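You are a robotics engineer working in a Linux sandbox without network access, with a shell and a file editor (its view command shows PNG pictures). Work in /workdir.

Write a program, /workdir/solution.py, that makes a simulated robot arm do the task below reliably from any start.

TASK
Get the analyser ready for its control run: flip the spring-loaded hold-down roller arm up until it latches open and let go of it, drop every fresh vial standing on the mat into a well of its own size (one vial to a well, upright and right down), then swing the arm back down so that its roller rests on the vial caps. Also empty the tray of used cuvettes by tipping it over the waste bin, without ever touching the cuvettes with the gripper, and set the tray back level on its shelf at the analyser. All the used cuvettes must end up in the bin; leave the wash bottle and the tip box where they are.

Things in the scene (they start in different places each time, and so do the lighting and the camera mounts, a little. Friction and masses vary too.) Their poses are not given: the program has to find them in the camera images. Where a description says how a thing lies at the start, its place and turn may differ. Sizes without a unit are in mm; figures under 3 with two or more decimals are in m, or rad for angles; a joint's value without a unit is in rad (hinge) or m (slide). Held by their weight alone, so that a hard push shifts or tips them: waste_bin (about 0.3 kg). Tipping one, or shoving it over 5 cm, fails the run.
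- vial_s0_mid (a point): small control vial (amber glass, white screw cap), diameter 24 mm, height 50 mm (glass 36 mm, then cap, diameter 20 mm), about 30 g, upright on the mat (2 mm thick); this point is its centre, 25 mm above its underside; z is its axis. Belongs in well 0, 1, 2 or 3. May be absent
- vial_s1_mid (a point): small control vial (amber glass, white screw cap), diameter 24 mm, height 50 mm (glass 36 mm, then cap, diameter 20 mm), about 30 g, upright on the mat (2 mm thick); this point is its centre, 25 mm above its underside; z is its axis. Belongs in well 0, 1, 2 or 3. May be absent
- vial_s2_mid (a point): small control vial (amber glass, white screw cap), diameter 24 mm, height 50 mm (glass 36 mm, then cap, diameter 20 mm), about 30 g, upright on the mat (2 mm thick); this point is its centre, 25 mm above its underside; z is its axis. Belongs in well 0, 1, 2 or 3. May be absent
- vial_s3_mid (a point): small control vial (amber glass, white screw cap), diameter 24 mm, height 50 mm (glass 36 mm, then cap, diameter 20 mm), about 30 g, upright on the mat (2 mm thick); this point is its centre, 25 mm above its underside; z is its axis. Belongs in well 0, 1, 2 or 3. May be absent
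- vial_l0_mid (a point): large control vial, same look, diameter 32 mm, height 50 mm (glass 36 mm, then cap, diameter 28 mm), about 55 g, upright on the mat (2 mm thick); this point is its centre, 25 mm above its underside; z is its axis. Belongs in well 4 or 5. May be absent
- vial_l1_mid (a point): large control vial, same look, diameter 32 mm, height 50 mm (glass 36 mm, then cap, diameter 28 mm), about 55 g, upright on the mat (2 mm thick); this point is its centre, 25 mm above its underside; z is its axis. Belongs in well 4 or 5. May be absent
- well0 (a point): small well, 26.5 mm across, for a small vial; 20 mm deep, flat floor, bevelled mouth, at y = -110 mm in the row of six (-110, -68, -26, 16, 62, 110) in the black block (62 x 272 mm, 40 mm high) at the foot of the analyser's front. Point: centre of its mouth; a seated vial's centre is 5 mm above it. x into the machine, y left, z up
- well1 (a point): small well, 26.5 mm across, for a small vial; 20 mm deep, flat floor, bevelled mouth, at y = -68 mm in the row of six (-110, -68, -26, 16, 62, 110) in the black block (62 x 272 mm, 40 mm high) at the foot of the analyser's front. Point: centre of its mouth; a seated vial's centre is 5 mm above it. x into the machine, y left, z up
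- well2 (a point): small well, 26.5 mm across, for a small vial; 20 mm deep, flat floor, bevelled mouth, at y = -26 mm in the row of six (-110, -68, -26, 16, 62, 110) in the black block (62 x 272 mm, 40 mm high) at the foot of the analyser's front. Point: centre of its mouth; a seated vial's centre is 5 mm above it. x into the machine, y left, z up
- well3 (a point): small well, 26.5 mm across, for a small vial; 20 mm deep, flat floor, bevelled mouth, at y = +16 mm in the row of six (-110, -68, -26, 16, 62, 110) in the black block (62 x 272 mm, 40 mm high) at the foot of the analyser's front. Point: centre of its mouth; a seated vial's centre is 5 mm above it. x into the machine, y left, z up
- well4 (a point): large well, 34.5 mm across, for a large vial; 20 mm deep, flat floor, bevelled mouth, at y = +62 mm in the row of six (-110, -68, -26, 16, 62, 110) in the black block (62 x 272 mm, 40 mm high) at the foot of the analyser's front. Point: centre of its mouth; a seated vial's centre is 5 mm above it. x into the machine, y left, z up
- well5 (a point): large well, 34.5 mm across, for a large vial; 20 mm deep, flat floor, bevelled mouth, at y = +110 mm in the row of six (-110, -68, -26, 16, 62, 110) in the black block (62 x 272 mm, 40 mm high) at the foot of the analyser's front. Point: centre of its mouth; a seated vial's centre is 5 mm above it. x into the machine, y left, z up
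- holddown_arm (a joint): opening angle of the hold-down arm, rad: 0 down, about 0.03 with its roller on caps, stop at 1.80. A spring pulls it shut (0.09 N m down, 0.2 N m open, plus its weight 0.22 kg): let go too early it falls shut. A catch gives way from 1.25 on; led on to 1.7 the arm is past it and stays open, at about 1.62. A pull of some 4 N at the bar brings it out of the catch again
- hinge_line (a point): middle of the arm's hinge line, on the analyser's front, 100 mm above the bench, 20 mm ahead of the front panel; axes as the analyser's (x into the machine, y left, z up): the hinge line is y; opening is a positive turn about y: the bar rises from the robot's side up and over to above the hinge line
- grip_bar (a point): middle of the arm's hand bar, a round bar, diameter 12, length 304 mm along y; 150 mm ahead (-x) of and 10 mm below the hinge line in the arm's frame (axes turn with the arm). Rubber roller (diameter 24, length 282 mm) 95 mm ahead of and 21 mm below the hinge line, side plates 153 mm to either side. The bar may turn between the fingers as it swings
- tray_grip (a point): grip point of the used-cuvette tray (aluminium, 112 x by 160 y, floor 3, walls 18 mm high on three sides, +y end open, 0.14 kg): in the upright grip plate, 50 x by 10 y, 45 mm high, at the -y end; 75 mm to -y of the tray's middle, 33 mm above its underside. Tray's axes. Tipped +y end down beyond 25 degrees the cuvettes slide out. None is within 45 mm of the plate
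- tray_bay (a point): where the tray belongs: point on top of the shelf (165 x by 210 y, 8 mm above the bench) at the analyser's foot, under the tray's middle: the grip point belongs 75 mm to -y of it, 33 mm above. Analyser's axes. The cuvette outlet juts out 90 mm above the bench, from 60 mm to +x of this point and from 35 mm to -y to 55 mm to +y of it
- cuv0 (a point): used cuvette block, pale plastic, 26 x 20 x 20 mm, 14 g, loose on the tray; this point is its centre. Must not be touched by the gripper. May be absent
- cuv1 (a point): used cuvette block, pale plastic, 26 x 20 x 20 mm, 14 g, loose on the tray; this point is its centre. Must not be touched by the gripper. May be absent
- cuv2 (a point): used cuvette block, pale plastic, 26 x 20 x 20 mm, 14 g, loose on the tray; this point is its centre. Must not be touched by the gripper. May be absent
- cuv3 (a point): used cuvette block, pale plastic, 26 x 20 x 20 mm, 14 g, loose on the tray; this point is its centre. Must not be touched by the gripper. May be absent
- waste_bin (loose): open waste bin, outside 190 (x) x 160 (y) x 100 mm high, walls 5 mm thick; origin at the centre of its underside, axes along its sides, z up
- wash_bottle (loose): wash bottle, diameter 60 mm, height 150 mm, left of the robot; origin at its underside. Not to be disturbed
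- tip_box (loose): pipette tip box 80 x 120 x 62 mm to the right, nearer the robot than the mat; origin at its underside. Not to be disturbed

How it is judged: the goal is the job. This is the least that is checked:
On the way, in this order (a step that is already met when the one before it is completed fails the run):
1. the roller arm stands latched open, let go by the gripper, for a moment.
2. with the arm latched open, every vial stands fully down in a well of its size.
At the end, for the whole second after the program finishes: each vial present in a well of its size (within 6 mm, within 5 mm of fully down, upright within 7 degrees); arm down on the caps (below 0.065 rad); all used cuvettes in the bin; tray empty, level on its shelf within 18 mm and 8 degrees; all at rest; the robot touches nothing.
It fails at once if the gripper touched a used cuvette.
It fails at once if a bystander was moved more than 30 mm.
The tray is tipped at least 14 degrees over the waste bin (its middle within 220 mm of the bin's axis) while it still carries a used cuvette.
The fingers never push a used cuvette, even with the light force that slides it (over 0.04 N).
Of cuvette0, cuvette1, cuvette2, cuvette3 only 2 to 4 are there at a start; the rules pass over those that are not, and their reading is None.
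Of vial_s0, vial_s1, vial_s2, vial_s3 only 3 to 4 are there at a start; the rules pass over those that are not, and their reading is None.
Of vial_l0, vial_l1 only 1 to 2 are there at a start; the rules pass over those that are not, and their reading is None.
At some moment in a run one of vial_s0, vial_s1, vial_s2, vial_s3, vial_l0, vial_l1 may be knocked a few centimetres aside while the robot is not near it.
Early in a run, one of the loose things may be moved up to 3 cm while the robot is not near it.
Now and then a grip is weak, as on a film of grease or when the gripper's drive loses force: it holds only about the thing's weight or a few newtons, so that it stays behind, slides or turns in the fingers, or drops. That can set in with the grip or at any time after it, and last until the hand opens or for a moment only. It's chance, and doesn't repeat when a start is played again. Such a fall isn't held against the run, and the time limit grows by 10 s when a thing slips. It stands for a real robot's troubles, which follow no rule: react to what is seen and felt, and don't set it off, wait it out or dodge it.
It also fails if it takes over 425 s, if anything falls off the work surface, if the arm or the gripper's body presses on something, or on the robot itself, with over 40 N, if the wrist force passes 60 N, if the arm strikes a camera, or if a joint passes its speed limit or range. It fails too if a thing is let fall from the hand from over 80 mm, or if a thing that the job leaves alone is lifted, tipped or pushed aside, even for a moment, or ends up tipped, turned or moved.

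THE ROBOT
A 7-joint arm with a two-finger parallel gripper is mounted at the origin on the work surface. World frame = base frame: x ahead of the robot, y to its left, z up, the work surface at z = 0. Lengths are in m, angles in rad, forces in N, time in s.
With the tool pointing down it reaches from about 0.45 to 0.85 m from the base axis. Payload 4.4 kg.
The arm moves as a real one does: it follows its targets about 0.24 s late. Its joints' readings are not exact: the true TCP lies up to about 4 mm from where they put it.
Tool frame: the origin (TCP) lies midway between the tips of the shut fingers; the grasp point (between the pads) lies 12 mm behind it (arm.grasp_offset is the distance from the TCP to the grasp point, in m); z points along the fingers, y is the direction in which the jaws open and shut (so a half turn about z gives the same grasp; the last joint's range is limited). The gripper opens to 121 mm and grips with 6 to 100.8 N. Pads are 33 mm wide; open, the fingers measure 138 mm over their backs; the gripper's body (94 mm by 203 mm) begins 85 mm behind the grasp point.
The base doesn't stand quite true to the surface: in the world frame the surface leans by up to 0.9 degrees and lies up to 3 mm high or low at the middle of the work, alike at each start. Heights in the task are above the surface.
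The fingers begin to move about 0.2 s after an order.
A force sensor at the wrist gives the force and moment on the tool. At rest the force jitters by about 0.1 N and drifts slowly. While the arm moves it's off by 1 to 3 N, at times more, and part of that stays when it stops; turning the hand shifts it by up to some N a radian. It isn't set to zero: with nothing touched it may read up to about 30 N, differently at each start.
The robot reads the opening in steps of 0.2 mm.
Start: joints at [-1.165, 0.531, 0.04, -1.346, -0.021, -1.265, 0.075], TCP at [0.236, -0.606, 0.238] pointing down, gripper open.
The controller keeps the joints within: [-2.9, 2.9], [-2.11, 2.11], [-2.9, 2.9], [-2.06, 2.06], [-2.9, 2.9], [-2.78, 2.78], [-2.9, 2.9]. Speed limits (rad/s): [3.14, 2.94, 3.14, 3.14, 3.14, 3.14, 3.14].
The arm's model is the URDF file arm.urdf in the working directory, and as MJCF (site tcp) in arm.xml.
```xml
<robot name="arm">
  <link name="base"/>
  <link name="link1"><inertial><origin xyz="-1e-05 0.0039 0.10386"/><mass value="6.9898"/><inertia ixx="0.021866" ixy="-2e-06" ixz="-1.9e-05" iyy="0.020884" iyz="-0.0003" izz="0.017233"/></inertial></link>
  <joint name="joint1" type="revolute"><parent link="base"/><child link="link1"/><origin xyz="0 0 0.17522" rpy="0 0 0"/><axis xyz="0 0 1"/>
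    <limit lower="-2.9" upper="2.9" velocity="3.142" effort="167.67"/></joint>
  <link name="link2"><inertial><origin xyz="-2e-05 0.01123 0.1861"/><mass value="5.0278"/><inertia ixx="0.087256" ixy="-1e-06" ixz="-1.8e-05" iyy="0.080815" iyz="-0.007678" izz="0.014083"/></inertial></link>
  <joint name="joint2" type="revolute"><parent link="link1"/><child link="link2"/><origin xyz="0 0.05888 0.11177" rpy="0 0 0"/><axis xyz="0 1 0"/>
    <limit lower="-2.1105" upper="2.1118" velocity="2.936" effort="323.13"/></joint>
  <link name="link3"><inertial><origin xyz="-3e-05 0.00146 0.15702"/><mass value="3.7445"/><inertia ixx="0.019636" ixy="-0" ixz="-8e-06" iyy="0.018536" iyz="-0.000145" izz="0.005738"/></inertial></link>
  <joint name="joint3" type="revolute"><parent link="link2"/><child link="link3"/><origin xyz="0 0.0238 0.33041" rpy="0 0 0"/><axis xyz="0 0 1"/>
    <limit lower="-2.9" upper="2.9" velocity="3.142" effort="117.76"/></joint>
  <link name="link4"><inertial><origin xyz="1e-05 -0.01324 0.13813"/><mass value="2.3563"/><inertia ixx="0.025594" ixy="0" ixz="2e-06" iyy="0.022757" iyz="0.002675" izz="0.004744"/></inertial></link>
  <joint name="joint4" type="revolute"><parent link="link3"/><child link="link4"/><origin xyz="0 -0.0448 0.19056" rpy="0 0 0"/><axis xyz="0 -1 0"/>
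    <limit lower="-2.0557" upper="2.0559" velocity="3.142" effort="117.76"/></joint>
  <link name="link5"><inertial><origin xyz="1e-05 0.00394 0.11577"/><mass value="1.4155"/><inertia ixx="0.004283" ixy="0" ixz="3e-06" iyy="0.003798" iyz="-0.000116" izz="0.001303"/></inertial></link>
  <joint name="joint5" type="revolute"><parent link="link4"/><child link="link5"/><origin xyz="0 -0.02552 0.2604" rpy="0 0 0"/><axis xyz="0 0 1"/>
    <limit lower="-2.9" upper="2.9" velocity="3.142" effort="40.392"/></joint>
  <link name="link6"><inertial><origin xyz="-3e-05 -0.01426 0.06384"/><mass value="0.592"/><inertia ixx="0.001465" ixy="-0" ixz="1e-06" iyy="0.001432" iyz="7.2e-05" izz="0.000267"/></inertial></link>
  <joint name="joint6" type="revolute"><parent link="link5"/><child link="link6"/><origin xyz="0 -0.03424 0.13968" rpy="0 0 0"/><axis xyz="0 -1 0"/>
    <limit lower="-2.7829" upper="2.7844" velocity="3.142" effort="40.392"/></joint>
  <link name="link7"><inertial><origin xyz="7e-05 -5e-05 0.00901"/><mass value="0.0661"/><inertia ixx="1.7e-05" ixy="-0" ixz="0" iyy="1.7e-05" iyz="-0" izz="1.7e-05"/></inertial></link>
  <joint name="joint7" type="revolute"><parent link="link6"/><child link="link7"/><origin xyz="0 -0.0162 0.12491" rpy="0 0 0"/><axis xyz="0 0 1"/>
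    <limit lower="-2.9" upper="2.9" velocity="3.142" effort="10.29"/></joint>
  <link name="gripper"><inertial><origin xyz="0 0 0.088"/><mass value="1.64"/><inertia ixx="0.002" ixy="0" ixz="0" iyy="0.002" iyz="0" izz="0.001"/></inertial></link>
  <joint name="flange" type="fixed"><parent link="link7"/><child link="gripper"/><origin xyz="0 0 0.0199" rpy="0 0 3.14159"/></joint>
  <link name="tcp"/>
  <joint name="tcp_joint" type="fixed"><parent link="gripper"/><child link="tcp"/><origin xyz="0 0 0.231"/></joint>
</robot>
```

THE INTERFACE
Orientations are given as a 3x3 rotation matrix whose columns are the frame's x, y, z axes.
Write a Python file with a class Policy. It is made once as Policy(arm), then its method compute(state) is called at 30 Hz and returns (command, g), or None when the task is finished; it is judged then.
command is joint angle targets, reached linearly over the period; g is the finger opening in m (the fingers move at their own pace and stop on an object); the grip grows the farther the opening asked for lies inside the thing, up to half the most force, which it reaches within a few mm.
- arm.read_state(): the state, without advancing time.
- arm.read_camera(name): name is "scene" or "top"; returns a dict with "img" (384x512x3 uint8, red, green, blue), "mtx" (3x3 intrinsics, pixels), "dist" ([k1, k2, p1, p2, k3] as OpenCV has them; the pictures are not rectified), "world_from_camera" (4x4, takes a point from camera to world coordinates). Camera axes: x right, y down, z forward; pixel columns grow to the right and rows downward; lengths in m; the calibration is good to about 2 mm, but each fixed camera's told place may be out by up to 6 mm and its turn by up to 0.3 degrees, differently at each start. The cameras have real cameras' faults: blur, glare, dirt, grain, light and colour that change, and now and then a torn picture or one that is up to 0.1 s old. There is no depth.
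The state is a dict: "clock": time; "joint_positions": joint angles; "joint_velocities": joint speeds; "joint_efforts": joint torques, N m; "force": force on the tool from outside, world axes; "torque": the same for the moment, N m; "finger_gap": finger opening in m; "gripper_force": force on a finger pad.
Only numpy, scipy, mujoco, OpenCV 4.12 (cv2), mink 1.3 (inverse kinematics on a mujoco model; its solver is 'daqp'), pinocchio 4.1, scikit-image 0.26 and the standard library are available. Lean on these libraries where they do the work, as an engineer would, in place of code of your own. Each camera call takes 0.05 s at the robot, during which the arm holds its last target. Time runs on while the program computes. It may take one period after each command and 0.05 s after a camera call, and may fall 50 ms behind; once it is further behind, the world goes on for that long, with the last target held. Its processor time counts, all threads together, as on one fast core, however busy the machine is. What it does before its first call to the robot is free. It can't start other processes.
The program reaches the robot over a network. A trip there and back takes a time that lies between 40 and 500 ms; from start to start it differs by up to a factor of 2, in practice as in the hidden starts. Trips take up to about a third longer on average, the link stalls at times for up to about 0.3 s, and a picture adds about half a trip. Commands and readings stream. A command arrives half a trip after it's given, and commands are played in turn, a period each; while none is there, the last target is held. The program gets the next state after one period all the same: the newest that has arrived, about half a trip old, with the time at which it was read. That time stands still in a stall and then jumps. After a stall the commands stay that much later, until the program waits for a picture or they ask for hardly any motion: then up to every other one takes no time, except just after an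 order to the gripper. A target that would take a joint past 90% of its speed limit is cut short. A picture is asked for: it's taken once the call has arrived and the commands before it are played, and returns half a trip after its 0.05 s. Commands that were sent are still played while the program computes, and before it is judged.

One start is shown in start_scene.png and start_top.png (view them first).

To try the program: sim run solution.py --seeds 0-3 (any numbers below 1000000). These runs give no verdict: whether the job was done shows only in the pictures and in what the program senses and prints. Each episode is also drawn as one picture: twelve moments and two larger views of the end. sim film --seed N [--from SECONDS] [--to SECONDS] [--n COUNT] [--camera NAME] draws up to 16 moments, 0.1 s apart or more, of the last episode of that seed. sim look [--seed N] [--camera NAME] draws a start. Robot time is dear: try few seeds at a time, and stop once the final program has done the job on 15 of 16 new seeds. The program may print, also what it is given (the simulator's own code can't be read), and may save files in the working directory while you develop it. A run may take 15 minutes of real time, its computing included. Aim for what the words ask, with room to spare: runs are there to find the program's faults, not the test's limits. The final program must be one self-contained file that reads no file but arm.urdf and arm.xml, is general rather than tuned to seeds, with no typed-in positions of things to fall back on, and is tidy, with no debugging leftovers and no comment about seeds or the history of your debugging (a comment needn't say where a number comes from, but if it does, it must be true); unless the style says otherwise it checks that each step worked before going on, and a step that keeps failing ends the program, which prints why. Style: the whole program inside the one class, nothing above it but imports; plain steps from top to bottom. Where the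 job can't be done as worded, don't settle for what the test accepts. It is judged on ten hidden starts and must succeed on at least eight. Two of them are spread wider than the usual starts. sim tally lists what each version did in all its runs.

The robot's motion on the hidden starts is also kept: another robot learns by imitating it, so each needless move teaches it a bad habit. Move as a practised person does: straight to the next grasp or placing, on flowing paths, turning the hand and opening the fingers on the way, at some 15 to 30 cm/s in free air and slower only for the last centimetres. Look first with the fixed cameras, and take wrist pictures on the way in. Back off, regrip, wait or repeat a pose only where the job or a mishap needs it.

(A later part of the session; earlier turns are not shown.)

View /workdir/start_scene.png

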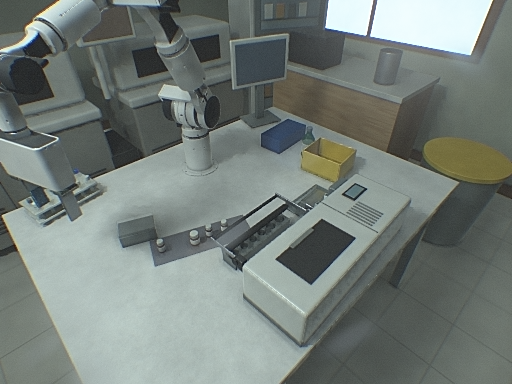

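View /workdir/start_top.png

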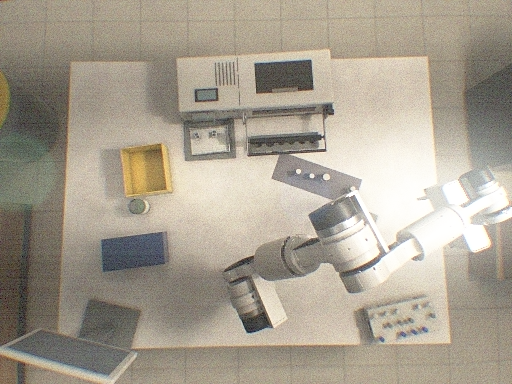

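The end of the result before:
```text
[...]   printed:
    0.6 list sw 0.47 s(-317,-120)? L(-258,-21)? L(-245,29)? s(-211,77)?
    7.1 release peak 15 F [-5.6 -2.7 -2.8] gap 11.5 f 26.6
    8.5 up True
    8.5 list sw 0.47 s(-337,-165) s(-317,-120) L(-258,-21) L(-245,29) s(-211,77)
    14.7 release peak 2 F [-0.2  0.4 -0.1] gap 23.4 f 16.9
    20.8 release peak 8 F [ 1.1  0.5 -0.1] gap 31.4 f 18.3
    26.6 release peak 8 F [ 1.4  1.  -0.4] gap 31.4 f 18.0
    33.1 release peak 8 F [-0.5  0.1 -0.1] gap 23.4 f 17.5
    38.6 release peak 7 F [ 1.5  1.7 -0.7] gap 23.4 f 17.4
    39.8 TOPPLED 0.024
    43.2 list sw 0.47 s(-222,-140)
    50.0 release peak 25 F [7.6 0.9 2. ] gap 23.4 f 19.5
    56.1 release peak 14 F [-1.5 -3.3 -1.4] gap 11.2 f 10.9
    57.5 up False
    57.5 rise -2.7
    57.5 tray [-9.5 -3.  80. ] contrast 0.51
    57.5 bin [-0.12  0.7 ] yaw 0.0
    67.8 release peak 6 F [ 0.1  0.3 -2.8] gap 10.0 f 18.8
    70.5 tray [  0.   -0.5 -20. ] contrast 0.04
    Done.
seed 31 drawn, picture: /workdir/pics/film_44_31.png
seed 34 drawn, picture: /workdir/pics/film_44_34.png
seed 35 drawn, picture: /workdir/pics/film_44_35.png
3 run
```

```bash
cd /workdir/dev && python pl.py r31 46 54 4; python pl.py r35 44 50.2 5; cat > t.py <<'E'
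from off import *
P=policy(); ims=[]
for n in ['r31','r34','r35']:
    p,V,L=replay(P,n)
    i=[k for k,v in enumerate(V) if v['name']=='top'][2]
    pl=V[i+1]['rec']['vials'][0]['place']; row=[]
    for v in V[i-1:i+2]:
        u=p.project(v,np.r_[pl,.03]).round().astype(int); r=20
        print(n,v['name'],v['rec']['st']['clock'],v['rec']['off']*1e3,p.fit_cap(v,np.r_[pl,.052],.0094 if n!='r34' else .0135,False))
        row.append(cv2.resize(v['img'][u[1]-r:u[1]+r,u[0]-r:u[0]+r],(360,360),interpolation=cv2.INTER_CUBIC))
    ims.append(np.hstack(row))
save('m',np.vstack(ims).clip(0,255).astype(np.uint8))
E
python t.py
```

View /workdir/pics/m.png

```text
46.08 move [-160.1  299.4  189.9   40. ] p [-158.2  298.6  188.3] gap 40.0 gf 0.0 F [0. 0. 0.] T [0.0, 0.0, 0.0]
46.22 move [-161.5  287.1  187.8   39.9] p [-158.1  298.6  188.3] gap 40.0 gf 0.0 F [0.1 0.1 0.1] T [-0.01, 0.01, -0.0]
46.33 move [-165.1  255.9  182.5   39.6] p [-158.1  298.6  188.3] gap 40.0 gf 0.0 F [0.  0.1 0.1] T [0.02, 0.0, 0.02]
46.48 move [-169.1  220.6  176.6   39.4] p [-158.1  298.6  188.3] gap 40.0 gf 0.0 F [0.1 0.  0. ] T [0.02, 0.01, -0.0]
46.62 move [-173.1  185.4  170.6   39.1] p [-158.   298.   188.3] gap 40.0 gf 0.0 F [0.1 0.8 0.4] T [0.08, -0.02, 0.01]
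46.76 move [-177.2  150.1  164.6   38.8] p [-158.8  290.7  186.7] gap 40.0 gf 0.0 F [0.3 1.8 0.2] T [0.17, -0.02, -0.0]
46.88 move [-181.2  114.8  158.7   38.5] p [-160.8  272.7  183.5] gap 39.9 gf 0.0 F [-0.2  2.   1.2] T [0.09, 0.01, 0.01]
47.02 move [-185.3   79.6  152.7   38.2] p [-165.3  242.3  178.4] gap 39.6 gf 0.0 F [-0.8 -0.5  0.4] T [-0.05, 0.02, 0.0]
47.14 move [-189.3   44.3  146.7   38. ] p [-169.6  221.7  174.7] gap 39.3 gf 0.0 F [-0.5 -0.2  1.5] T [0.15, 0.0, -0.0]
47.29 move [-193.4    9.   140.8   37.7] p [-173.3  183.3  167.6] gap 39.0 gf 0.0 F [-0.5 -0.2  1. ] T [-0.03, -0.02, 0.01]
47.41 move [-197.4  -26.3  134.8   37.4] p [-176.7  152.3  161.9] gap 38.8 gf 0.0 F [-0.6  1.2  2.4] T [-0.03, -0.02, 0.02]
47.56 move [-201.4  -61.5  128.8   37.1] p [-181.5  112.4  155. ] gap 38.3 gf 0.0 F [ 0.4 -0.9  0.5] T [-0.03, -0.02, 0.01]
47.68 move [-205.5  -96.8  122.9   36.8] p [-186.5   79.6  149.1] gap 38.2 gf 0.0 F [ 0.6  0.4 -0.1] T [-0.03, 0.01, -0.0]
47.82 move [-209.5 -132.1  116.9   36.6] p [-191.2   44.7  143.2] gap 37.9 gf 0.0 F [-1.   0.4 -0.1] T [-0.05, -0.02, 0.01]
47.96 move [-213.6 -167.2  111.    36.3] p [-195.9    7.7  137.2] gap 37.6 gf 0.0 F [ 0.2 -0.8  0.8] T [-0.03, -0.01, 0.01]
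48.07 move [-216.7 -194.8  106.3   36.1] p [-199.5  -20.5  132.6] gap 37.3 gf 0.0 F [-1.1 -0.6  0.4] T [-0.05, -0.02, 0.01]
48.18 move [-217.6 -202.3  105.    36. ] p [-203.4  -50.8  127.6] gap 37.1 gf 0.0 F [0.3 0.8 0.6] T [-0.04, -0.02, 0.0]
48.94 move [-217.6 -202.4  103.2   35.9] p [-220.1 -183.9  103.7] gap 36.0 gf 0.0 F [-0.8 -0.4 -0. ] T [-0.07, 0.0, 0.0]
49.09 move [-217.6 -202.4   87.4   35.4] p [-219.6 -190.4  104.2] gap 36.0 gf 0.0 F [-0.3  0.3  0.2] T [-0.01, 0.02, 0.02]
49.22 move [-217.6 -202.4   63.5   35. ] p [-219.3 -192.7  104.1] gap 36.0 gf 0.0 F [-0.1 -0.1 -0.1] T [-0.01, 0.01, 0.01]
49.34 move [-217.6 -202.4   45.4   35. ] p [-218.9 -193.6  103.7] gap 36.0 gf 0.0 F [0.  0.  0.1] T [0.01, 0.01, 0.0]
49.46 move [-217.6 -202.4   33.6   35. ] p [-218.4 -194.1  102.8] gap 36.0 gf 0.0 F [-0.7 -0.1  0.9] T [0.01, 0.04, 0.01]
49.62 move [-217.6 -202.4   27.    35. ] p [-217.7 -194.1   93. ] gap 35.7 gf 0.0 F [-0.8 -0.1  1. ] T [0.02, 0.03, 0.0]
49.74 move [-217.6 -202.4   26.    35. ] p [-217.4 -194.    80.6] gap 35.4 gf 0.0 F [0.3 0.  0.7] T [0.01, 0.0, -0.0]
49.83 hold [-217.6 -202.4   26.    23. ] p [-217.8 -194.2   69.2] gap 35.1 gf 0.0 F [ 0.3  0.6 -0.4] T [0.0, 0.02, -0.0]
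50.02 hold [-217.6 -202.4   26.    23. ] p [-217.2 -195.8   47.5] gap 35.1 gf 0.0 F [ 6.7 -1.8  5.1] T [-0.13, -0.76, -0.02]
50.14 hold [-217.6 -202.4   26.    23. ] p [-217.9 -195.2   35.6] gap 35.1 gf 29.2 F [-2.  -8.4 58.7] T [-3.21, 0.32, -0.05]
50.23 hold [-217.6 -202.4   26.    23. ] p [-216.7 -195.8   32.3] gap 35.1 gf 0.0 F [0.9 0.1 1.3] T [-0.04, -0.01, 0.0]
50.42 hold [-217.6 -202.4   26.    23. ] p [-218.9 -194.1   24.7] gap 35.0 gf 0.0 F [-0.1  0.3 -0.1] T [-0.0, 0.03, 0.01]
50.55 hold [-217.6 -202.4   26.    23. ] p [-218.3 -194.    24.4] gap 26.2 gf 0.0 F [-0.1  0.   0.3] T [-0.01, 0.01, 0.01]
50.69 move [-217.6 -202.4   26.3   23. ] p [-218.1 -194.    24.3] gap 23.4 gf 17.1 F [-0.4 -0.2  2.1] T [-0.06, 0.08, 0.01]
50.82 move [-217.6 -202.4   33.8   23. ] p [-218.1 -193.9   24.2] gap 23.4 gf 18.0 F [-0.5 -0.1  3.5] T [-0.04, 0.12, 0.0]
50.95 move [-217.6 -202.4   52.7   23. ] p [-218.1 -194.    24.2] gap 23.4 gf 18.0 F [-0.7 -0.1  4.3] T [-0.03, 0.15, -0.01]
51.10 move [-217.6 -202.4   74.    23. ] p [-218.1 -194.    24.2] gap 23.4 gf 18.0 F [-0.6 -0.2  5.3] T [-0.05, 0.17, 0.02]
51.22 move [-212.8 -198.8   91.8   23. ] p [-218.1 -194.    24.3] gap 23.4 gf 18.0 F [-0.1 -0.1  1.2] T [-0.0, 0.01, 0.01]
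51.34 move [-192.2 -183.2   97.8   23. ] p [-218.8 -193.9   28.2] gap 23.4 gf 18.0 F [-0.3  0.2 -0.9] T [0.02, 0.02, 0.0]
51.49 move [-163.8 -161.6   98.    23. ] p [-218.  -193.7   41.9] gap 23.4 gf 18.0 F [-0.3  0.2 -0.7] T [0.0, 0.0, -0.02]
51.63 move [-135.1 -139.9   98.    23. ] p [-217.3 -193.9   60.7] gap 23.4 gf 18.0 F [-1.1 -0.1  0. ] T [0.0, 0.03, 0.01]
51.72 move [-108.8 -120.    97.1   23. ] p [-216.1 -193.3   71.7] gap 23.4 gf 18.0 F [-2.  -1.1  1.3] T [-0.04, 0.09, 0.01]
51.85 move [ -96.6 -110.7   91.    23. ] p [-207.7 -188.    85.7] gap 23.4 gf 18.0 F [-1.2 -0.9 -0.1] T [-0.08, 0.14, 0.0]
52.01 move [ -95.7 -110.    80.7   23. ] p [-184.  -171.2   93.3] gap 23.4 gf 18.0 F [-0.6 -0.8 -0.2] T [-0.02, 0.07, 0.02]
52.07 move [ -95.7 -110.    70.8   23. ] p [-173.1 -163.3   94.5] gap 23.4 gf 18.0 F [ 0.2 -0.2  1.8] T [-0.03, 0.04, 0.02]
52.28 move [ -95.7 -110.    63.6   23. ] p [-129.8 -131.4   96.1] gap 23.4 gf 18.0 F [1.1 0.1 1.1] T [0.04, -0.07, 0.02]
52.38 move [ -95.7 -110.    57.6   23. ] p [-114.7 -120.    95. ] gap 23.4 gf 18.0 F [ 1.   0.6 -0. ] T [0.09, -0.14, 0.01]
52.56 move [ -95.7 -110.    51.8   23. ] p [-100.8 -109.5   91.3] gap 23.4 gf 18.0 F [0.  0.9 0.3] T [0.06, -0.03, 0.01]
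52.67 move [ -95.7 -110.    48.4   23. ] p [ -98.  -108.1   86.5] gap 23.4 gf 18.0 F [0.3 0.7 0.2] T [0.06, 0.0, 0.02]
52.80 move [ -95.7 -110.    48.    23. ] p [ -96.8 -108.4   79. ] gap 23.4 gf 18.0 F [ 0.4  0.8 -0.2] T [-0.02, 0.0, -0.0]
52.91 hold [ -95.7 -110.    48.    23. ] p [ -96.8 -107.9   72. ] gap 23.4 gf 18.0 F [-0.5 -0.2  0.2] T [-0.0, 0.01, 0.01]
53.07 hold [ -95.7 -110.    48.    23. ] p [ -96.5 -107.4   63. ] gap 23.4 gf 18.0 F [-0.3 -0.1  0.3] T [-0.01, 0.01, 0.01]
53.09 hold [ -95.7 -110.    48.    23. ] p [ -96.5 -107.3   61.8] gap 23.4 gf 18.0 F [-0.   0.8 -0.4] T [-0.0, 0.0, 0.02]
53.36 hold [ -95.7 -110.    48.    23. ] p [ -92.4 -110.5   56.2] gap 23.9 gf 34.0 F [ 4.  -7.3 27.2] T [-1.89, -1.14, -0.05]
53.49 hold [ -95.7 -110.    48.    23. ] p [ -95.2 -110.5   48.6] gap 23.6 gf 25.6 F [ 3.6 -6.3  1.2] T [-1.73, -0.94, -0.01]
53.62 hold [ -95.7 -110.    48.    23. ] p [ -95.1 -110.5   47.3] gap 23.6 gf 25.6 F [ 3.1 -7.   2.1] T [-1.84, -0.88, 0.0]
53.74 hold [ -95.7 -110.    48.    30. ] p [ -95.  -110.5   47.1] gap 23.6 gf 25.6 F [ 3.1 -7.1  1.8] T [-1.84, -0.86, 0.01]
53.87 hold [ -95.7 -110.    48.    30. ] p [ -95.  -110.5   46.9] gap 23.6 gf 25.6 F [ 3.1 -7.   2.2] T [-1.83, -0.85, -0.0]
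44.03 move [-182.1  142.4  159.6   38.6] p [-164.3  267.8  183.3] gap 39.7 gf 0.0 F [0. 0. 0.] T [0.0, 0.0, 0.0]
44.21 move [-188.2   98.7  151.1   38.2] p [-169.2  228.3  175.9] gap 39.4 gf 0.0 F [-0.1 -1.3  0.1] T [-0.06, -0.0, -0.0]
44.33 move [-194.4   54.9  142.7   37.8] p [-173.   199.8  170.8] gap 39.1 gf 0.0 F [ 0.7 -2.  -0.4] T [-0.03, 0.01, 0.0]
44.53 move [-200.5   11.1  134.2   37.4] p [-180.1  146.9  161. ] gap 38.7 gf 0.0 F [ 0.5 -2.5 -1.3] T [-0.06, 0.01, 0.0]
44.69 move [-206.6  -32.7  125.8   37. ] p [-186.   105.7  152.9] gap 38.2 gf 0.0 F [ 1.3 -0.5  0.4] T [-0.08, -0.03, 0.01]
44.88 move [-212.8  -76.4  117.3   36.6] p [-193.5   59.3  143.5] gap 37.7 gf 0.0 F [-0.1 -0.3 -1.9] T [-0.06, 0.02, -0.0]
45.02 move [-218.7 -118.8  109.2   36.2] p [-198.5   22.8  136.5] gap 37.4 gf 0.0 F [-0.3 -2.4 -1.2] T [-0.05, 0.04, -0.0]
45.21 move [-221.6 -139.4  105.2   36. ] p [-205.3  -27.3  126.9] gap 37.0 gf 0.0 F [ 0.5 -2.   0. ] T [-0.06, 0.02, -0.01]
45.78 move [-221.7 -140.3  104.4   36. ] p [-221.4 -135.6  105.6] gap 36.0 gf 0.0 F [ 0.  -1.7 -0.6] T [-0.13, 0.03, -0.0]
45.97 move [-221.7 -140.3   87.4   35.4] p [-220.9 -138.4  105.5] gap 36.0 gf 0.0 F [ 0.2 -1.6 -0.6] T [-0.05, 0.02, -0.0]
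46.11 move [-221.7 -140.3   58.4   35. ] p [-221.  -139.1  105.3] gap 36.0 gf 0.0 F [ 0.1 -1.3 -0.7] T [-0.05, 0.01, -0.01]
46.29 move [-221.7 -140.3   38.9   35. ] p [-220.4 -140.2  101.6] gap 35.9 gf 0.0 F [ 0.6 -1.5  0.9] T [-0.08, -0.0, 0.01]
46.43 move [-221.7 -140.3   28.    35. ] p [-220.5 -140.4   86.8] gap 35.4 gf 0.0 F [ 0.3 -0.8  0.3] T [-0.07, 0.03, 0.0]
46.63 move [-221.7 -140.3   26.    35. ] p [-221.8 -140.    57.3] gap 35.0 gf 0.0 F [-0.1 -2.1 -1.5] T [-0.08, 0.0, 0.01]
46.77 hold [-221.7 -140.3   26.    23. ] p [-222.  -140.1   41.7] gap 35.0 gf 0.0 F [ 0.7 -0.6 -1.6] T [-0.05, -0.0, -0.0]
46.95 hold [-221.7 -140.3   26.    23. ] p [-221.9 -140.2   30.8] gap 35.0 gf 0.0 F [-0.2 -1.5 -1.3] T [-0.06, 0.01, -0.01]
47.12 hold [-221.7 -140.3   26.    23. ] p [-221.6 -140.4   27.5] gap 35.0 gf 0.0 F [ 0.1 -1.4 -0.9] T [-0.06, 0.02, -0.01]
47.27 hold [-221.7 -140.3   26.    23. ] p [-221.5 -140.4   26.8] gap 30.5 gf 0.0 F [ 0.2 -1.6 -1.1] T [-0.06, 0.02, 0.01]
47.46 move [-221.7 -140.3   27.1   23. ] p [-221.5 -140.5   26.5] gap 23.4 gf 15.1 F [ 0.3 -1.1  3.6] T [0.02, 0.01, -0.0]
47.62 move [-221.7 -140.3   42.3   23. ] p [-221.5 -140.4   26.5] gap 23.4 gf 16.1 F [ 0.2 -1.   5.9] T [0.04, 0.02, -0.02]
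47.79 move [-221.7 -140.3   68.7   23. ] p [-221.5 -140.5   26.5] gap 23.4 gf 16.1 F [ 0.1 -1.1  5.7] T [0.05, 0.03, -0.02]
47.93 move [-216.5 -137.3   91.8   23. ] p [-221.9 -140.4   27.1] gap 23.4 gf 16.0 F [ 0.3 -1.5 -2.1] T [-0.1, -0.02, -0.02]
48.12 move [-186.5 -120.3   98.    23. ] p [-223.3 -140.3   40.8] gap 23.4 gf 16.1 F [-0.4 -1.4 -2.6] T [-0.07, 0.01, -0.01]
48.29 move [-147.4  -98.    98.    23. ] p [-221.3 -140.6   66.2] gap 23.4 gf 16.1 F [ 0.3 -1.7 -0.9] T [-0.08, 0.06, -0.01]
48.43 move [-110.5  -76.9   97.3   23. ] p [-214.9 -137.6   84.8] gap 23.4 gf 16.1 F [-0.9 -2.  -0.3] T [-0.14, 0.12, -0.0]
48.60 move [-95.2 -68.2  89.1  23. ] p [-191.5 -124.8   95.6] gap 23.4 gf 16.1 F [-0.5 -3.1 -1.6] T [-0.12, 0.1, -0.01]
48.78 move [-94.8 -68.   76.1  23. ] p [-153.4 -103.3   98.8] gap 23.4 gf 16.1 F [ 0.7 -1.7 -0.9] T [-0.07, 0.04, -0.01]
48.96 move [-94.8 -68.   65.6  23. ] p [-117.8  -82.7   97.6] gap 23.4 gf 16.0 F [ 0.4 -0.7  0.5] T [0.02, -0.09, -0.02]
49.13 move [-94.8 -68.   57.9  23. ] p [-101.2  -71.3   88.8] gap 23.4 gf 16.1 F [ 1.5 -1.5 -0.6] T [0.01, -0.04, -0.01]
49.28 move [-94.8 -68.   50.9  23. ] p [-97.1 -69.3  78.5] gap 23.4 gf 16.1 F [ 0.3 -1.3 -1. ] T [-0.06, 0.01, -0.02]
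49.42 move [-94.8 -68.   48.1  23. ] p [-95.5 -69.2  70.3] gap 23.4 gf 16.1 F [ 0.4 -1.7 -1.9] T [-0.06, -0.0, -0.01]
49.61 hold [-94.8 -68.   48.   23. ] p [-92.4 -68.8  62.4] gap 23.4 gf 19.2 F [ 3.1  2.8 20.4] T [0.99, -0.68, 0.01]
49.79 hold [-94.8 -68.   48.   23. ] p [-89.5 -68.9  55.9] gap 23.4 gf 19.6 F [ 9.1  2.2 15.3] T [0.92, -1.93, -0.01]
49.97 hold [-94.8 -68.   48.   23. ] p [-90.9 -68.4  50.4] gap 23.4 gf 19.5 F [ 7.6 -1.   1.2] T [0.1, -1.93, -0.01]
50.12 hold [-94.8 -68.   48.   30. ] p [-90.9 -68.4  49.5] gap 23.4 gf 19.5 F [ 7.5 -1.   0.9] T [0.08, -1.85, 0.01]
r31 scene 45.35 [ 0.1  -0.08 -1.49] (array([-0.22, -0.2 ,  0.05]), np.float64(0.008764643442382182), np.float64(0.4926503334312246), np.float32(233.31892))
r31 top 45.9667 [ 0.1  -0.08 -1.49] (array([-0.22, -0.2 ,  0.05]), np.float64(0.00920928047214735), np.float64(0.914673104527722), np.float32(191.57295))
r31 scene 48.875 [ 0.1  -0.08 -1.49] (array([-0.22, -0.2 ,  0.05]), np.float64(0.009774047664164188), np.float64(0.271149402172206), np.float32(115.994415))
r34 scene 50.0917 [-2.87 -2.12 -1.4 ] (array([-0.21, -0.14,  0.05]), np.float64(0.013718254115474247), np.float64(0.5435497417364625), np.float32(131.14928))
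r34 top 50.6583 [-2.87 -2.12 -1.4 ] (array([-0.22, -0.14,  0.05]), np.float64(0.013290017395734955), np.float64(0.9396031870149361), np.float32(211.82695))
r34 scene 53.4083 [-2.87 -2.12 -1.4 ] (array([-0.21, -0.15,  0.05]), np.float64(0.013749924605073566), np.float64(0.45005051729008666), np.float32(120.275536))
r35 scene 42.8333 [-1.66 -2.27 -1.  ] (array([-0.22, -0.14,  0.05]), np.float64(0.009854874292588809), np.float64(0.8692684613598819), np.float32(244.29616))
r35 top 43.225 [-1.66 -2.27 -1.  ] (array([-0.22, -0.14,  0.05]), np.float64(0.008562668021951053), np.float64(0.5819113372156699), np.float32(178.2216))
r35 scene 45.75 [-1.66 -2.27 -1.  ] (array([-0.22, -0.14,  0.05]), np.float64(0.009899763573027891), np.float64(0.8973670885216517), np.float32(241.3196))
```

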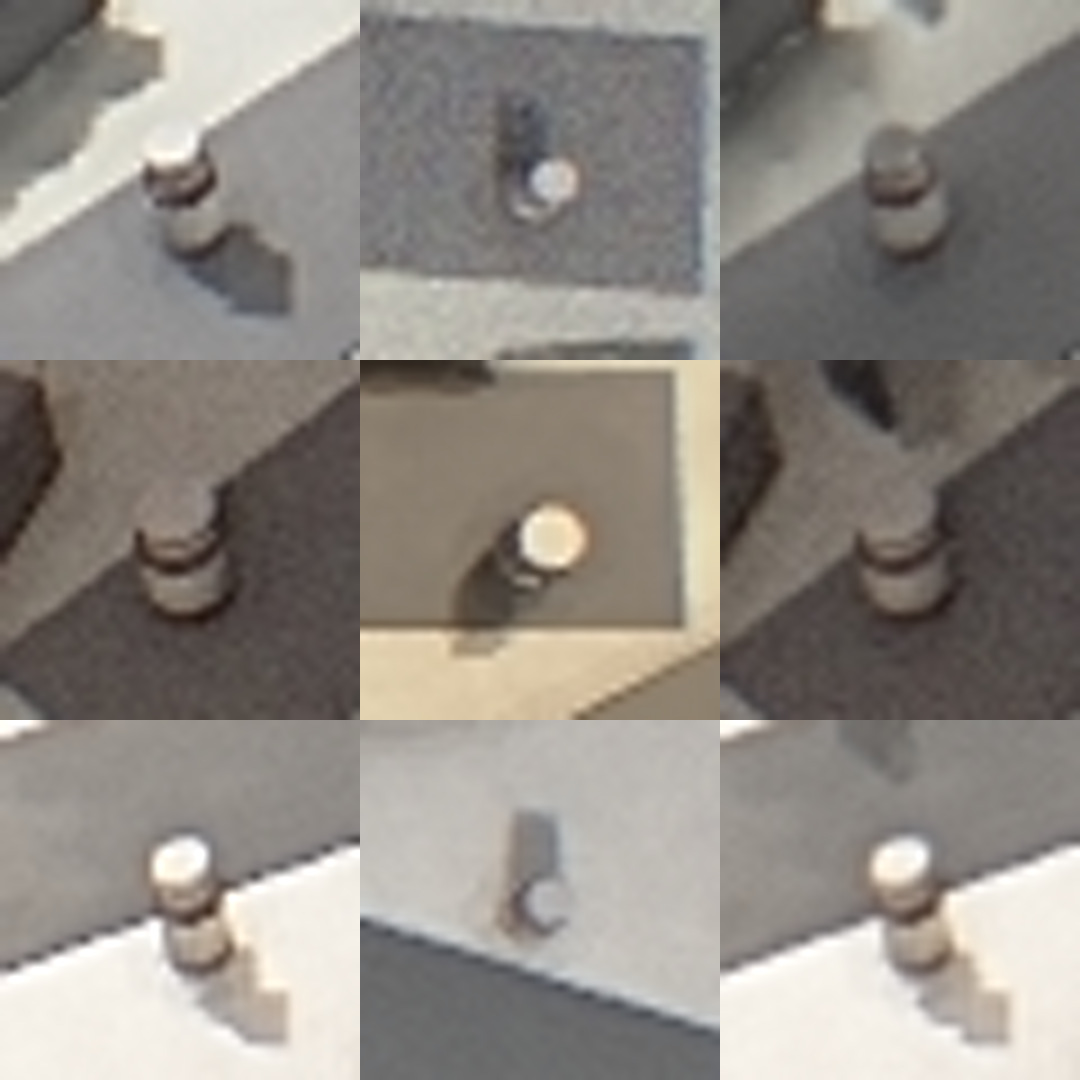

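```bash
cd /workdir/dev && cat > t.py <<'E'
from off import *
for n in ['r30','r31','r32','r33','r34','r35','r0','r1','r3','r5']:
    L,_=loadlog(n); out=[]
    for a,b in zip(L,L[1:]):
        if 'load_a_vial' in a['tag'] and 'grip' in a['tag'] and 'grip' not in b['tag']:
            out.append('%.0f:'%a['clock']+str(((a['p']-a['hand'][:3])*1e3).round(1)))
    print(n,*out)
L,_=loadlog('r31')
for l in L[::6]:
    if 44.5<l['clock']<54: print('%.2f'%l['clock'],(l['joint_positions']-l['q'])*1e3,l['joint_velocities'],l['joint_efforts'],l['q'])
E
python t.py
```

```text
r30 13:[0.1 0.  0.1] 19:[ 0.1 -0.2  0.5] 26:[0.3 0.  0.5] 33:[ 0.2 -0.1  0.5] 46:[0.3 0.  0.7] 52:[ 0.1 -0.1  0.5]
r31 13:[ 0.1 -0.1  0.1] 20:[0.3 0.1 0.6] 26:[0.3 0.1 0.6] 32:[0.3 0.  0.6] 39:[ 0.2 -0.1  0.8] 51:[-0.6  8.5 -1.7]
r32 12:[0.1 0.2 0.1] 20:[0.2 0.4 0.5] 26:[0.3 0.1 0.6] 33:[0.3 0.2 0.5]
r33 12:[ 0.1 -0.2  0.1] 19:[ 0.2 -0.   0.6] 24:[0.3 0.2 0.5] 31:[ 0.2 -0.   0.6] 36:[ 0.3 -0.1  0.7] 43:[0.3 0.  0.8]
r34 13:[0.1 0.1 0.1] 20:[0.3 0.1 0.6] 26:[ 0.3 -0.   0.6] 32:[0.3 0.  0.6] 38:[ 0.3 -0.   0.6] 44:[ 0.2 -0.1  0.6] 55:[ 0.3 -0.   0.6]
r35 12:[ 0.1 -0.   0.1] 18:[ 0.3 -0.1  0.6] 24:[ 0.3 -0.1  0.7] 30:[ 0.3 -0.   0.6] 37:[ 0.2 -0.1  0.6] 47:[ 0.2 -0.1  0.6]
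r0 13:[ 0.1 -0.   0.1] 19:[ 0.2 -0.1  0.6] 26:[ 0.2 -0.   0.7] 32:[ 0.2 -0.1  0.7] 38:[ 0.2 -0.1  0.7] 46:[ 0.2 -0.   0.7]
r1 13:[ 0.1 -0.   0.1] 19:[0.3 0.1 0.6] 26:[0.3 0.1 0.5] 33:[0.3 0.1 0.5]
r3 13:[0.1 0.2 0. ] 19:[0.3 0.2 0.5] 26:[0.2 0.1 0.4] 33:[0.2 0.1 0.5] 39:[ 0.2 -0.1  0.6] 46:[ 0.2 -0.1  0.5]
r5 13:[0.  0.2 0. ] 19:[0.3 0.1 0.6] 26:[ 0.2 -0.   0.6] 32:[ 0.2 -0.   0.5] 38:[ 0.1 -0.   0.4]
44.60 [ 221.17  -14.92 -359.74  -12.89  -50.83  -28.78 -114.55] [-0.39 -0.    0.69  0.08  0.35  0.12  0.16] [-20.64 -32.94  17.1   14.61   0.46   0.74   0.19] [-0.4   0.32  0.65 -1.85  2.9   1.03 -2.78]
46.15 [ 9.94  1.49 -2.1   4.44 -5.39  2.86  7.1 ] [0. 0. 0. 0. 0. 0. 0.] [ -2.08 -28.02   4.53  15.96  17.39   0.54   0.14] [-0.4   0.32  0.65 -1.86  2.9   1.03 -2.79]
46.33 [104.73  13.37 -17.18  43.37  -5.39  29.38  79.79] [-0. -0. -0. -0.  0. -0.  0.] [ -2.08 -28.02   4.54  15.96  19.54   0.53   0.14] [-0.5   0.31  0.67 -1.9   2.9   1.01 -2.86]
46.57 [ 304.76   11.32 -147.41   91.44   35.06   47.81  120.04] [-0.01 -0.    0.    0.   -0.    0.   -0.  ] [ -3.79 -29.18   4.56  14.99  20.18   0.36  -0.03] [-0.7   0.31  0.8  -1.95  2.86  0.99 -2.9 ]
46.76 [ 522.38  -27.11 -338.17  115.93  116.63   36.68  103.47] [-0.26 -0.03  0.05 -0.12  0.   -0.08 -0.2 ] [-13.34 -38.34   3.62  11.28  20.19  -0.5   -0.18] [-0.94  0.35  0.99 -1.98  2.78  0.99 -2.9 ]
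46.96 [ 623.47  -97.22 -468.99   92.24  205.66   -9.26   43.82] [-0.66 -0.04  0.25 -0.21 -0.   -0.11 -0.28] [-19.83 -28.12  14.96  11.88  17.51  -0.44  -0.12] [-1.13  0.41  1.14 -1.99  2.69  1.02 -2.9 ]
47.14 [ 600.33 -175.47 -470.58   43.41  298.61  -67.6    11.76] [-1.11  0.08  0.86 -0.2  -0.2  -0.04 -0.09] [-10.   -14.45   8.13  12.55  -1.16  -0.37  -0.14] [-1.27  0.49  1.25 -1.98  2.59  1.06 -2.9 ]
47.34 [ 495.8  -244.23 -393.29  -14.93  332.04 -136.58    2.42] [-1.06  0.22  0.84 -0.12 -0.4   0.05 -0.02] [ -1.45 -17.51   5.42  12.45   0.36   0.82  -0.14] [-1.39  0.59  1.35 -1.95  2.49  1.13 -2.9 ]
47.56 [ 384.13 -304.8  -328.01  -68.93  352.38 -213.48    0.5 ] [-0.85  0.34  0.66 -0.01 -0.46  0.16 -0.  ] [ -0.39 -18.84   6.26  12.18   0.4    0.76  -0.14] [-1.49  0.71  1.45 -1.91  2.37  1.23 -2.9 ]
47.73 [ 325.86 -390.04 -338.06 -119.11  398.43 -320.71    0.2 ] [-0.7   0.43  0.55  0.06 -0.5   0.26 -0.  ] [ -0.84 -20.28   8.03  15.14   0.41   0.78  -0.13] [-1.56  0.86  1.56 -1.86  2.24  1.37 -2.9 ]
47.96 [ 239.14 -484.42 -384.5  -158.49  443.31 -461.56    0.08] [-0.55  0.54  0.49  0.16 -0.54  0.41  0.  ] [ -1.42 -21.99  10.8   14.32   0.46   0.9   -0.14] [-1.62  1.07  1.73 -1.8   2.08  1.59 -2.9 ]
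48.12 [ 170.27 -556.21 -451.08 -169.49  485.18 -576.59    0.08] [-0.46  0.64  0.51  0.21 -0.59  0.55 -0.  ] [ -1.51 -22.63  13.15  13.81   0.45   1.    -0.15] [-1.63  1.23  1.87 -1.76  1.95  1.78 -2.9 ]
48.94 [ -0.89 -11.83  -8.82  -2.53  34.34 -13.5    0.06] [-0.    0.07  0.09  0.03 -0.2   0.13 -0.  ] [ -0.71 -58.38  16.95   7.67   1.03   0.34  -0.15] [-1.63  1.24  1.88 -1.76  1.94  1.79 -2.9 ]
49.16 [ 0.29 -6.35 64.46 25.7  25.52 67.39  0.02] [-0.    0.02  0.02  0.01 -0.05  0.02 -0.  ] [  2.28 -47.01  18.02   7.86   0.69   0.53  -0.13] [-1.63  1.25  1.81 -1.78  1.93  1.73 -2.9 ]
49.34 [ -2.24  -3.98 136.77  48.22  36.62 141.7    0.02] [ 0.    0.01  0.    0.   -0.02  0.   -0.  ] [  2.6  -47.11  17.97   7.77   0.61   0.5   -0.15] [-1.63  1.25  1.74 -1.8   1.91  1.65 -2.9 ]
49.52 [ -5.19  -2.05 171.07  56.07  42.18 173.66   0.03] [-0.    0.01 -0.12 -0.05 -0.04 -0.15 -0.  ] [  1.71 -46.     9.67   3.6    0.5   -0.81  -0.15] [-1.62  1.25  1.71 -1.81  1.9   1.61 -2.9 ]
49.74 [ -6.06  -1.07 134.23  40.09  33.71 135.31   0.03] [-0.    0.   -0.3  -0.11 -0.07 -0.3   0.  ] [  1.26 -46.41  11.38   4.4    0.5   -0.74  -0.16] [-1.62  1.25  1.7  -1.81  1.9   1.61 -2.9 ]
49.95 [-5.08 -0.31 68.59 18.73 18.16 70.16  0.02] [ 0.01  0.   -0.29 -0.09 -0.07 -0.29  0.  ] [  2.99 -47.8   15.52   4.99   0.64  -0.54  -0.15] [-1.62  1.25  1.7  -1.81  1.9   1.61 -2.9 ]
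50.14 [-2.71 -1.28 26.65  7.65  6.24 26.52 -0.03] [ 0.   -0.01 -0.1   0.01 -0.08 -0.11  0.  ] [  4.33 -40.85   7.86  -0.9    1.87  -1.59  -0.14] [-1.62  1.25  1.7  -1.81  1.9   1.61 -2.9 ]
50.33 [-0.93 -0.42  5.03  1.43  2.01  6.16 -0.06] [ 0.01  0.01 -0.08 -0.02 -0.02 -0.04  0.  ] [  2.23 -49.28  17.43   5.25   0.65  -0.58  -0.12] [-1.62  1.25  1.7  -1.81  1.9   1.61 -2.9 ]
50.55 [-0.07  0.26  0.87  0.23  0.39  1.   -0.02] [ 0.    0.   -0.   -0.   -0.   -0.01  0.  ] [  2.42 -48.33  14.08   4.28   0.64  -0.53  -0.12] [-1.62  1.25  1.7  -1.81  1.9   1.61 -2.9 ]
50.75 [ 0.66 -0.23 -5.96 -1.26 -1.06 -6.24 -0.04] [-0.  0. -0.  0. -0. -0.  0.] [  2.55 -49.29  13.28   4.03   0.56  -0.71  -0.1 ] [-1.62  1.25  1.7  -1.81  1.9   1.61 -2.9 ]
50.95 [  5.13  -2.09 -66.92 -16.74 -14.83 -67.81  -0.02] [-0. -0. -0.  0. -0. -0. -0.] [  2.5  -50.18  12.85   3.79   0.46  -0.77  -0.09] [-1.63  1.25  1.76 -1.8   1.91  1.67 -2.9 ]
51.15 [   4.85    1.79 -136.26  -42.13  -34.52 -139.08   -0.06] [-0. -0.  0.  0.  0.  0.  0.] [  2.08 -50.25  14.32   4.02   0.47  -0.38  -0.08] [-1.63  1.24  1.83 -1.77  1.93  1.75 -2.9 ]
51.34 [-44.83  83.63 -58.03 -76.03 -94.42 -57.61  -0.04] [-0.01  0.01  0.16  0.03  0.04  0.15  0.  ] [ -3.37 -47.22  21.84   8.24   1.69   0.79  -0.08] [-1.58  1.16  1.77 -1.74  1.99  1.68 -2.9 ]
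51.56 [-154.44  192.98  148.01 -107.75 -162.85  127.35   -0.07] [-0.02  0.    0.32  0.1   0.08  0.32 -0.  ] [ -1.96 -48.72  19.86   7.9    1.59   0.72  -0.06] [-1.47  1.06  1.61 -1.69  2.07  1.55 -2.9 ]
51.72 [-269.99  254.14  316.6  -145.66 -207.52  252.43   -0.05] [ 0.03 -0.08  0.19  0.14  0.14  0.18 -0.  ] [  9.18 -74.48  12.76   7.99   1.81  -0.19  -0.06] [-1.36  0.99  1.49 -1.63  2.13  1.47 -2.9 ]
51.96 [-266.55  188.13  327.29 -118.03 -157.53  247.22   -0.01] [ 0.38 -0.5  -0.55  0.2   0.36 -0.5   0.  ] [ 11.98 -61.87   9.24   8.73   1.8   -1.16  -0.05] [-1.31  0.98  1.43 -1.62  2.15  1.42 -2.9 ]
52.07 [-228.7   129.39  295.39  -85.01 -113.42  224.24   -0.02] [ 0.49 -0.49 -0.65  0.23  0.37 -0.54 -0.  ] [  8.53 -49.04  12.04   9.65   1.68  -0.76  -0.05] [-1.3   0.98  1.4  -1.63  2.14  1.39 -2.9 ]
52.31 [-106.37   29.92  168.07  -18.16  -30.96  135.38   -0.05] [ 0.5  -0.27 -0.53  0.23  0.25 -0.36  0.  ] [ -4.1  -37.79  14.14   9.4    1.28  -0.21  -0.05] [-1.29  0.99  1.37 -1.64  2.14  1.37 -2.9 ]
52.56 [-40.27  -6.19 107.85  17.12   4.94 100.52  -0.06] [ 0.11 -0.03 -0.15  0.04  0.05 -0.12 -0.  ] [ -1.81 -47.56  11.78  10.14   1.36  -0.51  -0.04] [-1.29  0.99  1.35 -1.64  2.14  1.35 -2.9 ]
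52.73 [-30.01  -8.79  87.9   20.63   9.44  84.26  -0.05] [ 0.06  0.   -0.18 -0.01  0.   -0.16 -0.  ] [  2.39 -48.04  11.72   6.98   1.42  -0.57  -0.04] [-1.28  0.99  1.35 -1.64  2.14  1.34 -2.9 ]
52.91 [-20.46  -7.67  58.96  14.71   8.86  57.59  -0.02] [ 0.05  0.01 -0.15 -0.04 -0.02 -0.14 -0.  ] [  2.48 -46.25  12.46   7.91   0.58  -0.55  -0.02] [-1.28  0.99  1.35 -1.64  2.14  1.34 -2.9 ]
53.09 [-12.15  -4.77  35.46   8.52   5.46  34.59  -0.05] [ 0.04  0.01 -0.11 -0.03 -0.02 -0.11 -0.  ] [  2.62 -47.32  12.01   7.74   0.63  -0.56  -0.02] [-1.28  0.99  1.35 -1.64  2.14  1.34 -2.9 ]
53.36 [-6.49 -5.58 16.93  9.25 -0.13 11.69 -0.01] [ 0.04  0.02 -0.08 -0.01 -0.02 -0.15 -0.  ] [  8.82 -26.18   1.47  -3.52   1.76  -0.15  -0.02] [-1.28  0.99  1.35 -1.64  2.14  1.34 -2.9 ]
53.56 [-2.37 -0.66  1.34  2.92 -4.27  0.5  -0.03] [ 0.01  0.01 -0.01 -0.   -0.   -0.02 -0.  ] [  5.39 -47.07  12.77   3.57   3.32   0.25  -0.01] [-1.28  0.99  1.35 -1.64  2.14  1.34 -2.9 ]
53.74 [-1.8  -0.54  0.13  2.74 -4.54 -0.9  -0.03] [ 0.  0. -0. -0. -0. -0. -0.] [  5.7  -45.    12.11   3.52   3.3    0.09  -0.01] [-1.28  0.99  1.35 -1.64  2.14  1.34 -2.9 ]
53.93 [-1.65 -0.51 -0.36  2.67 -4.57 -1.4  -0.01] [-0.  0. -0.  0.  0. -0. -0.] [  5.75 -44.91  12.01   3.51   3.28   0.08  -0.02] [-1.28  0.99  1.35 -1.64  2.14  1.34 -2.9 ]
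```

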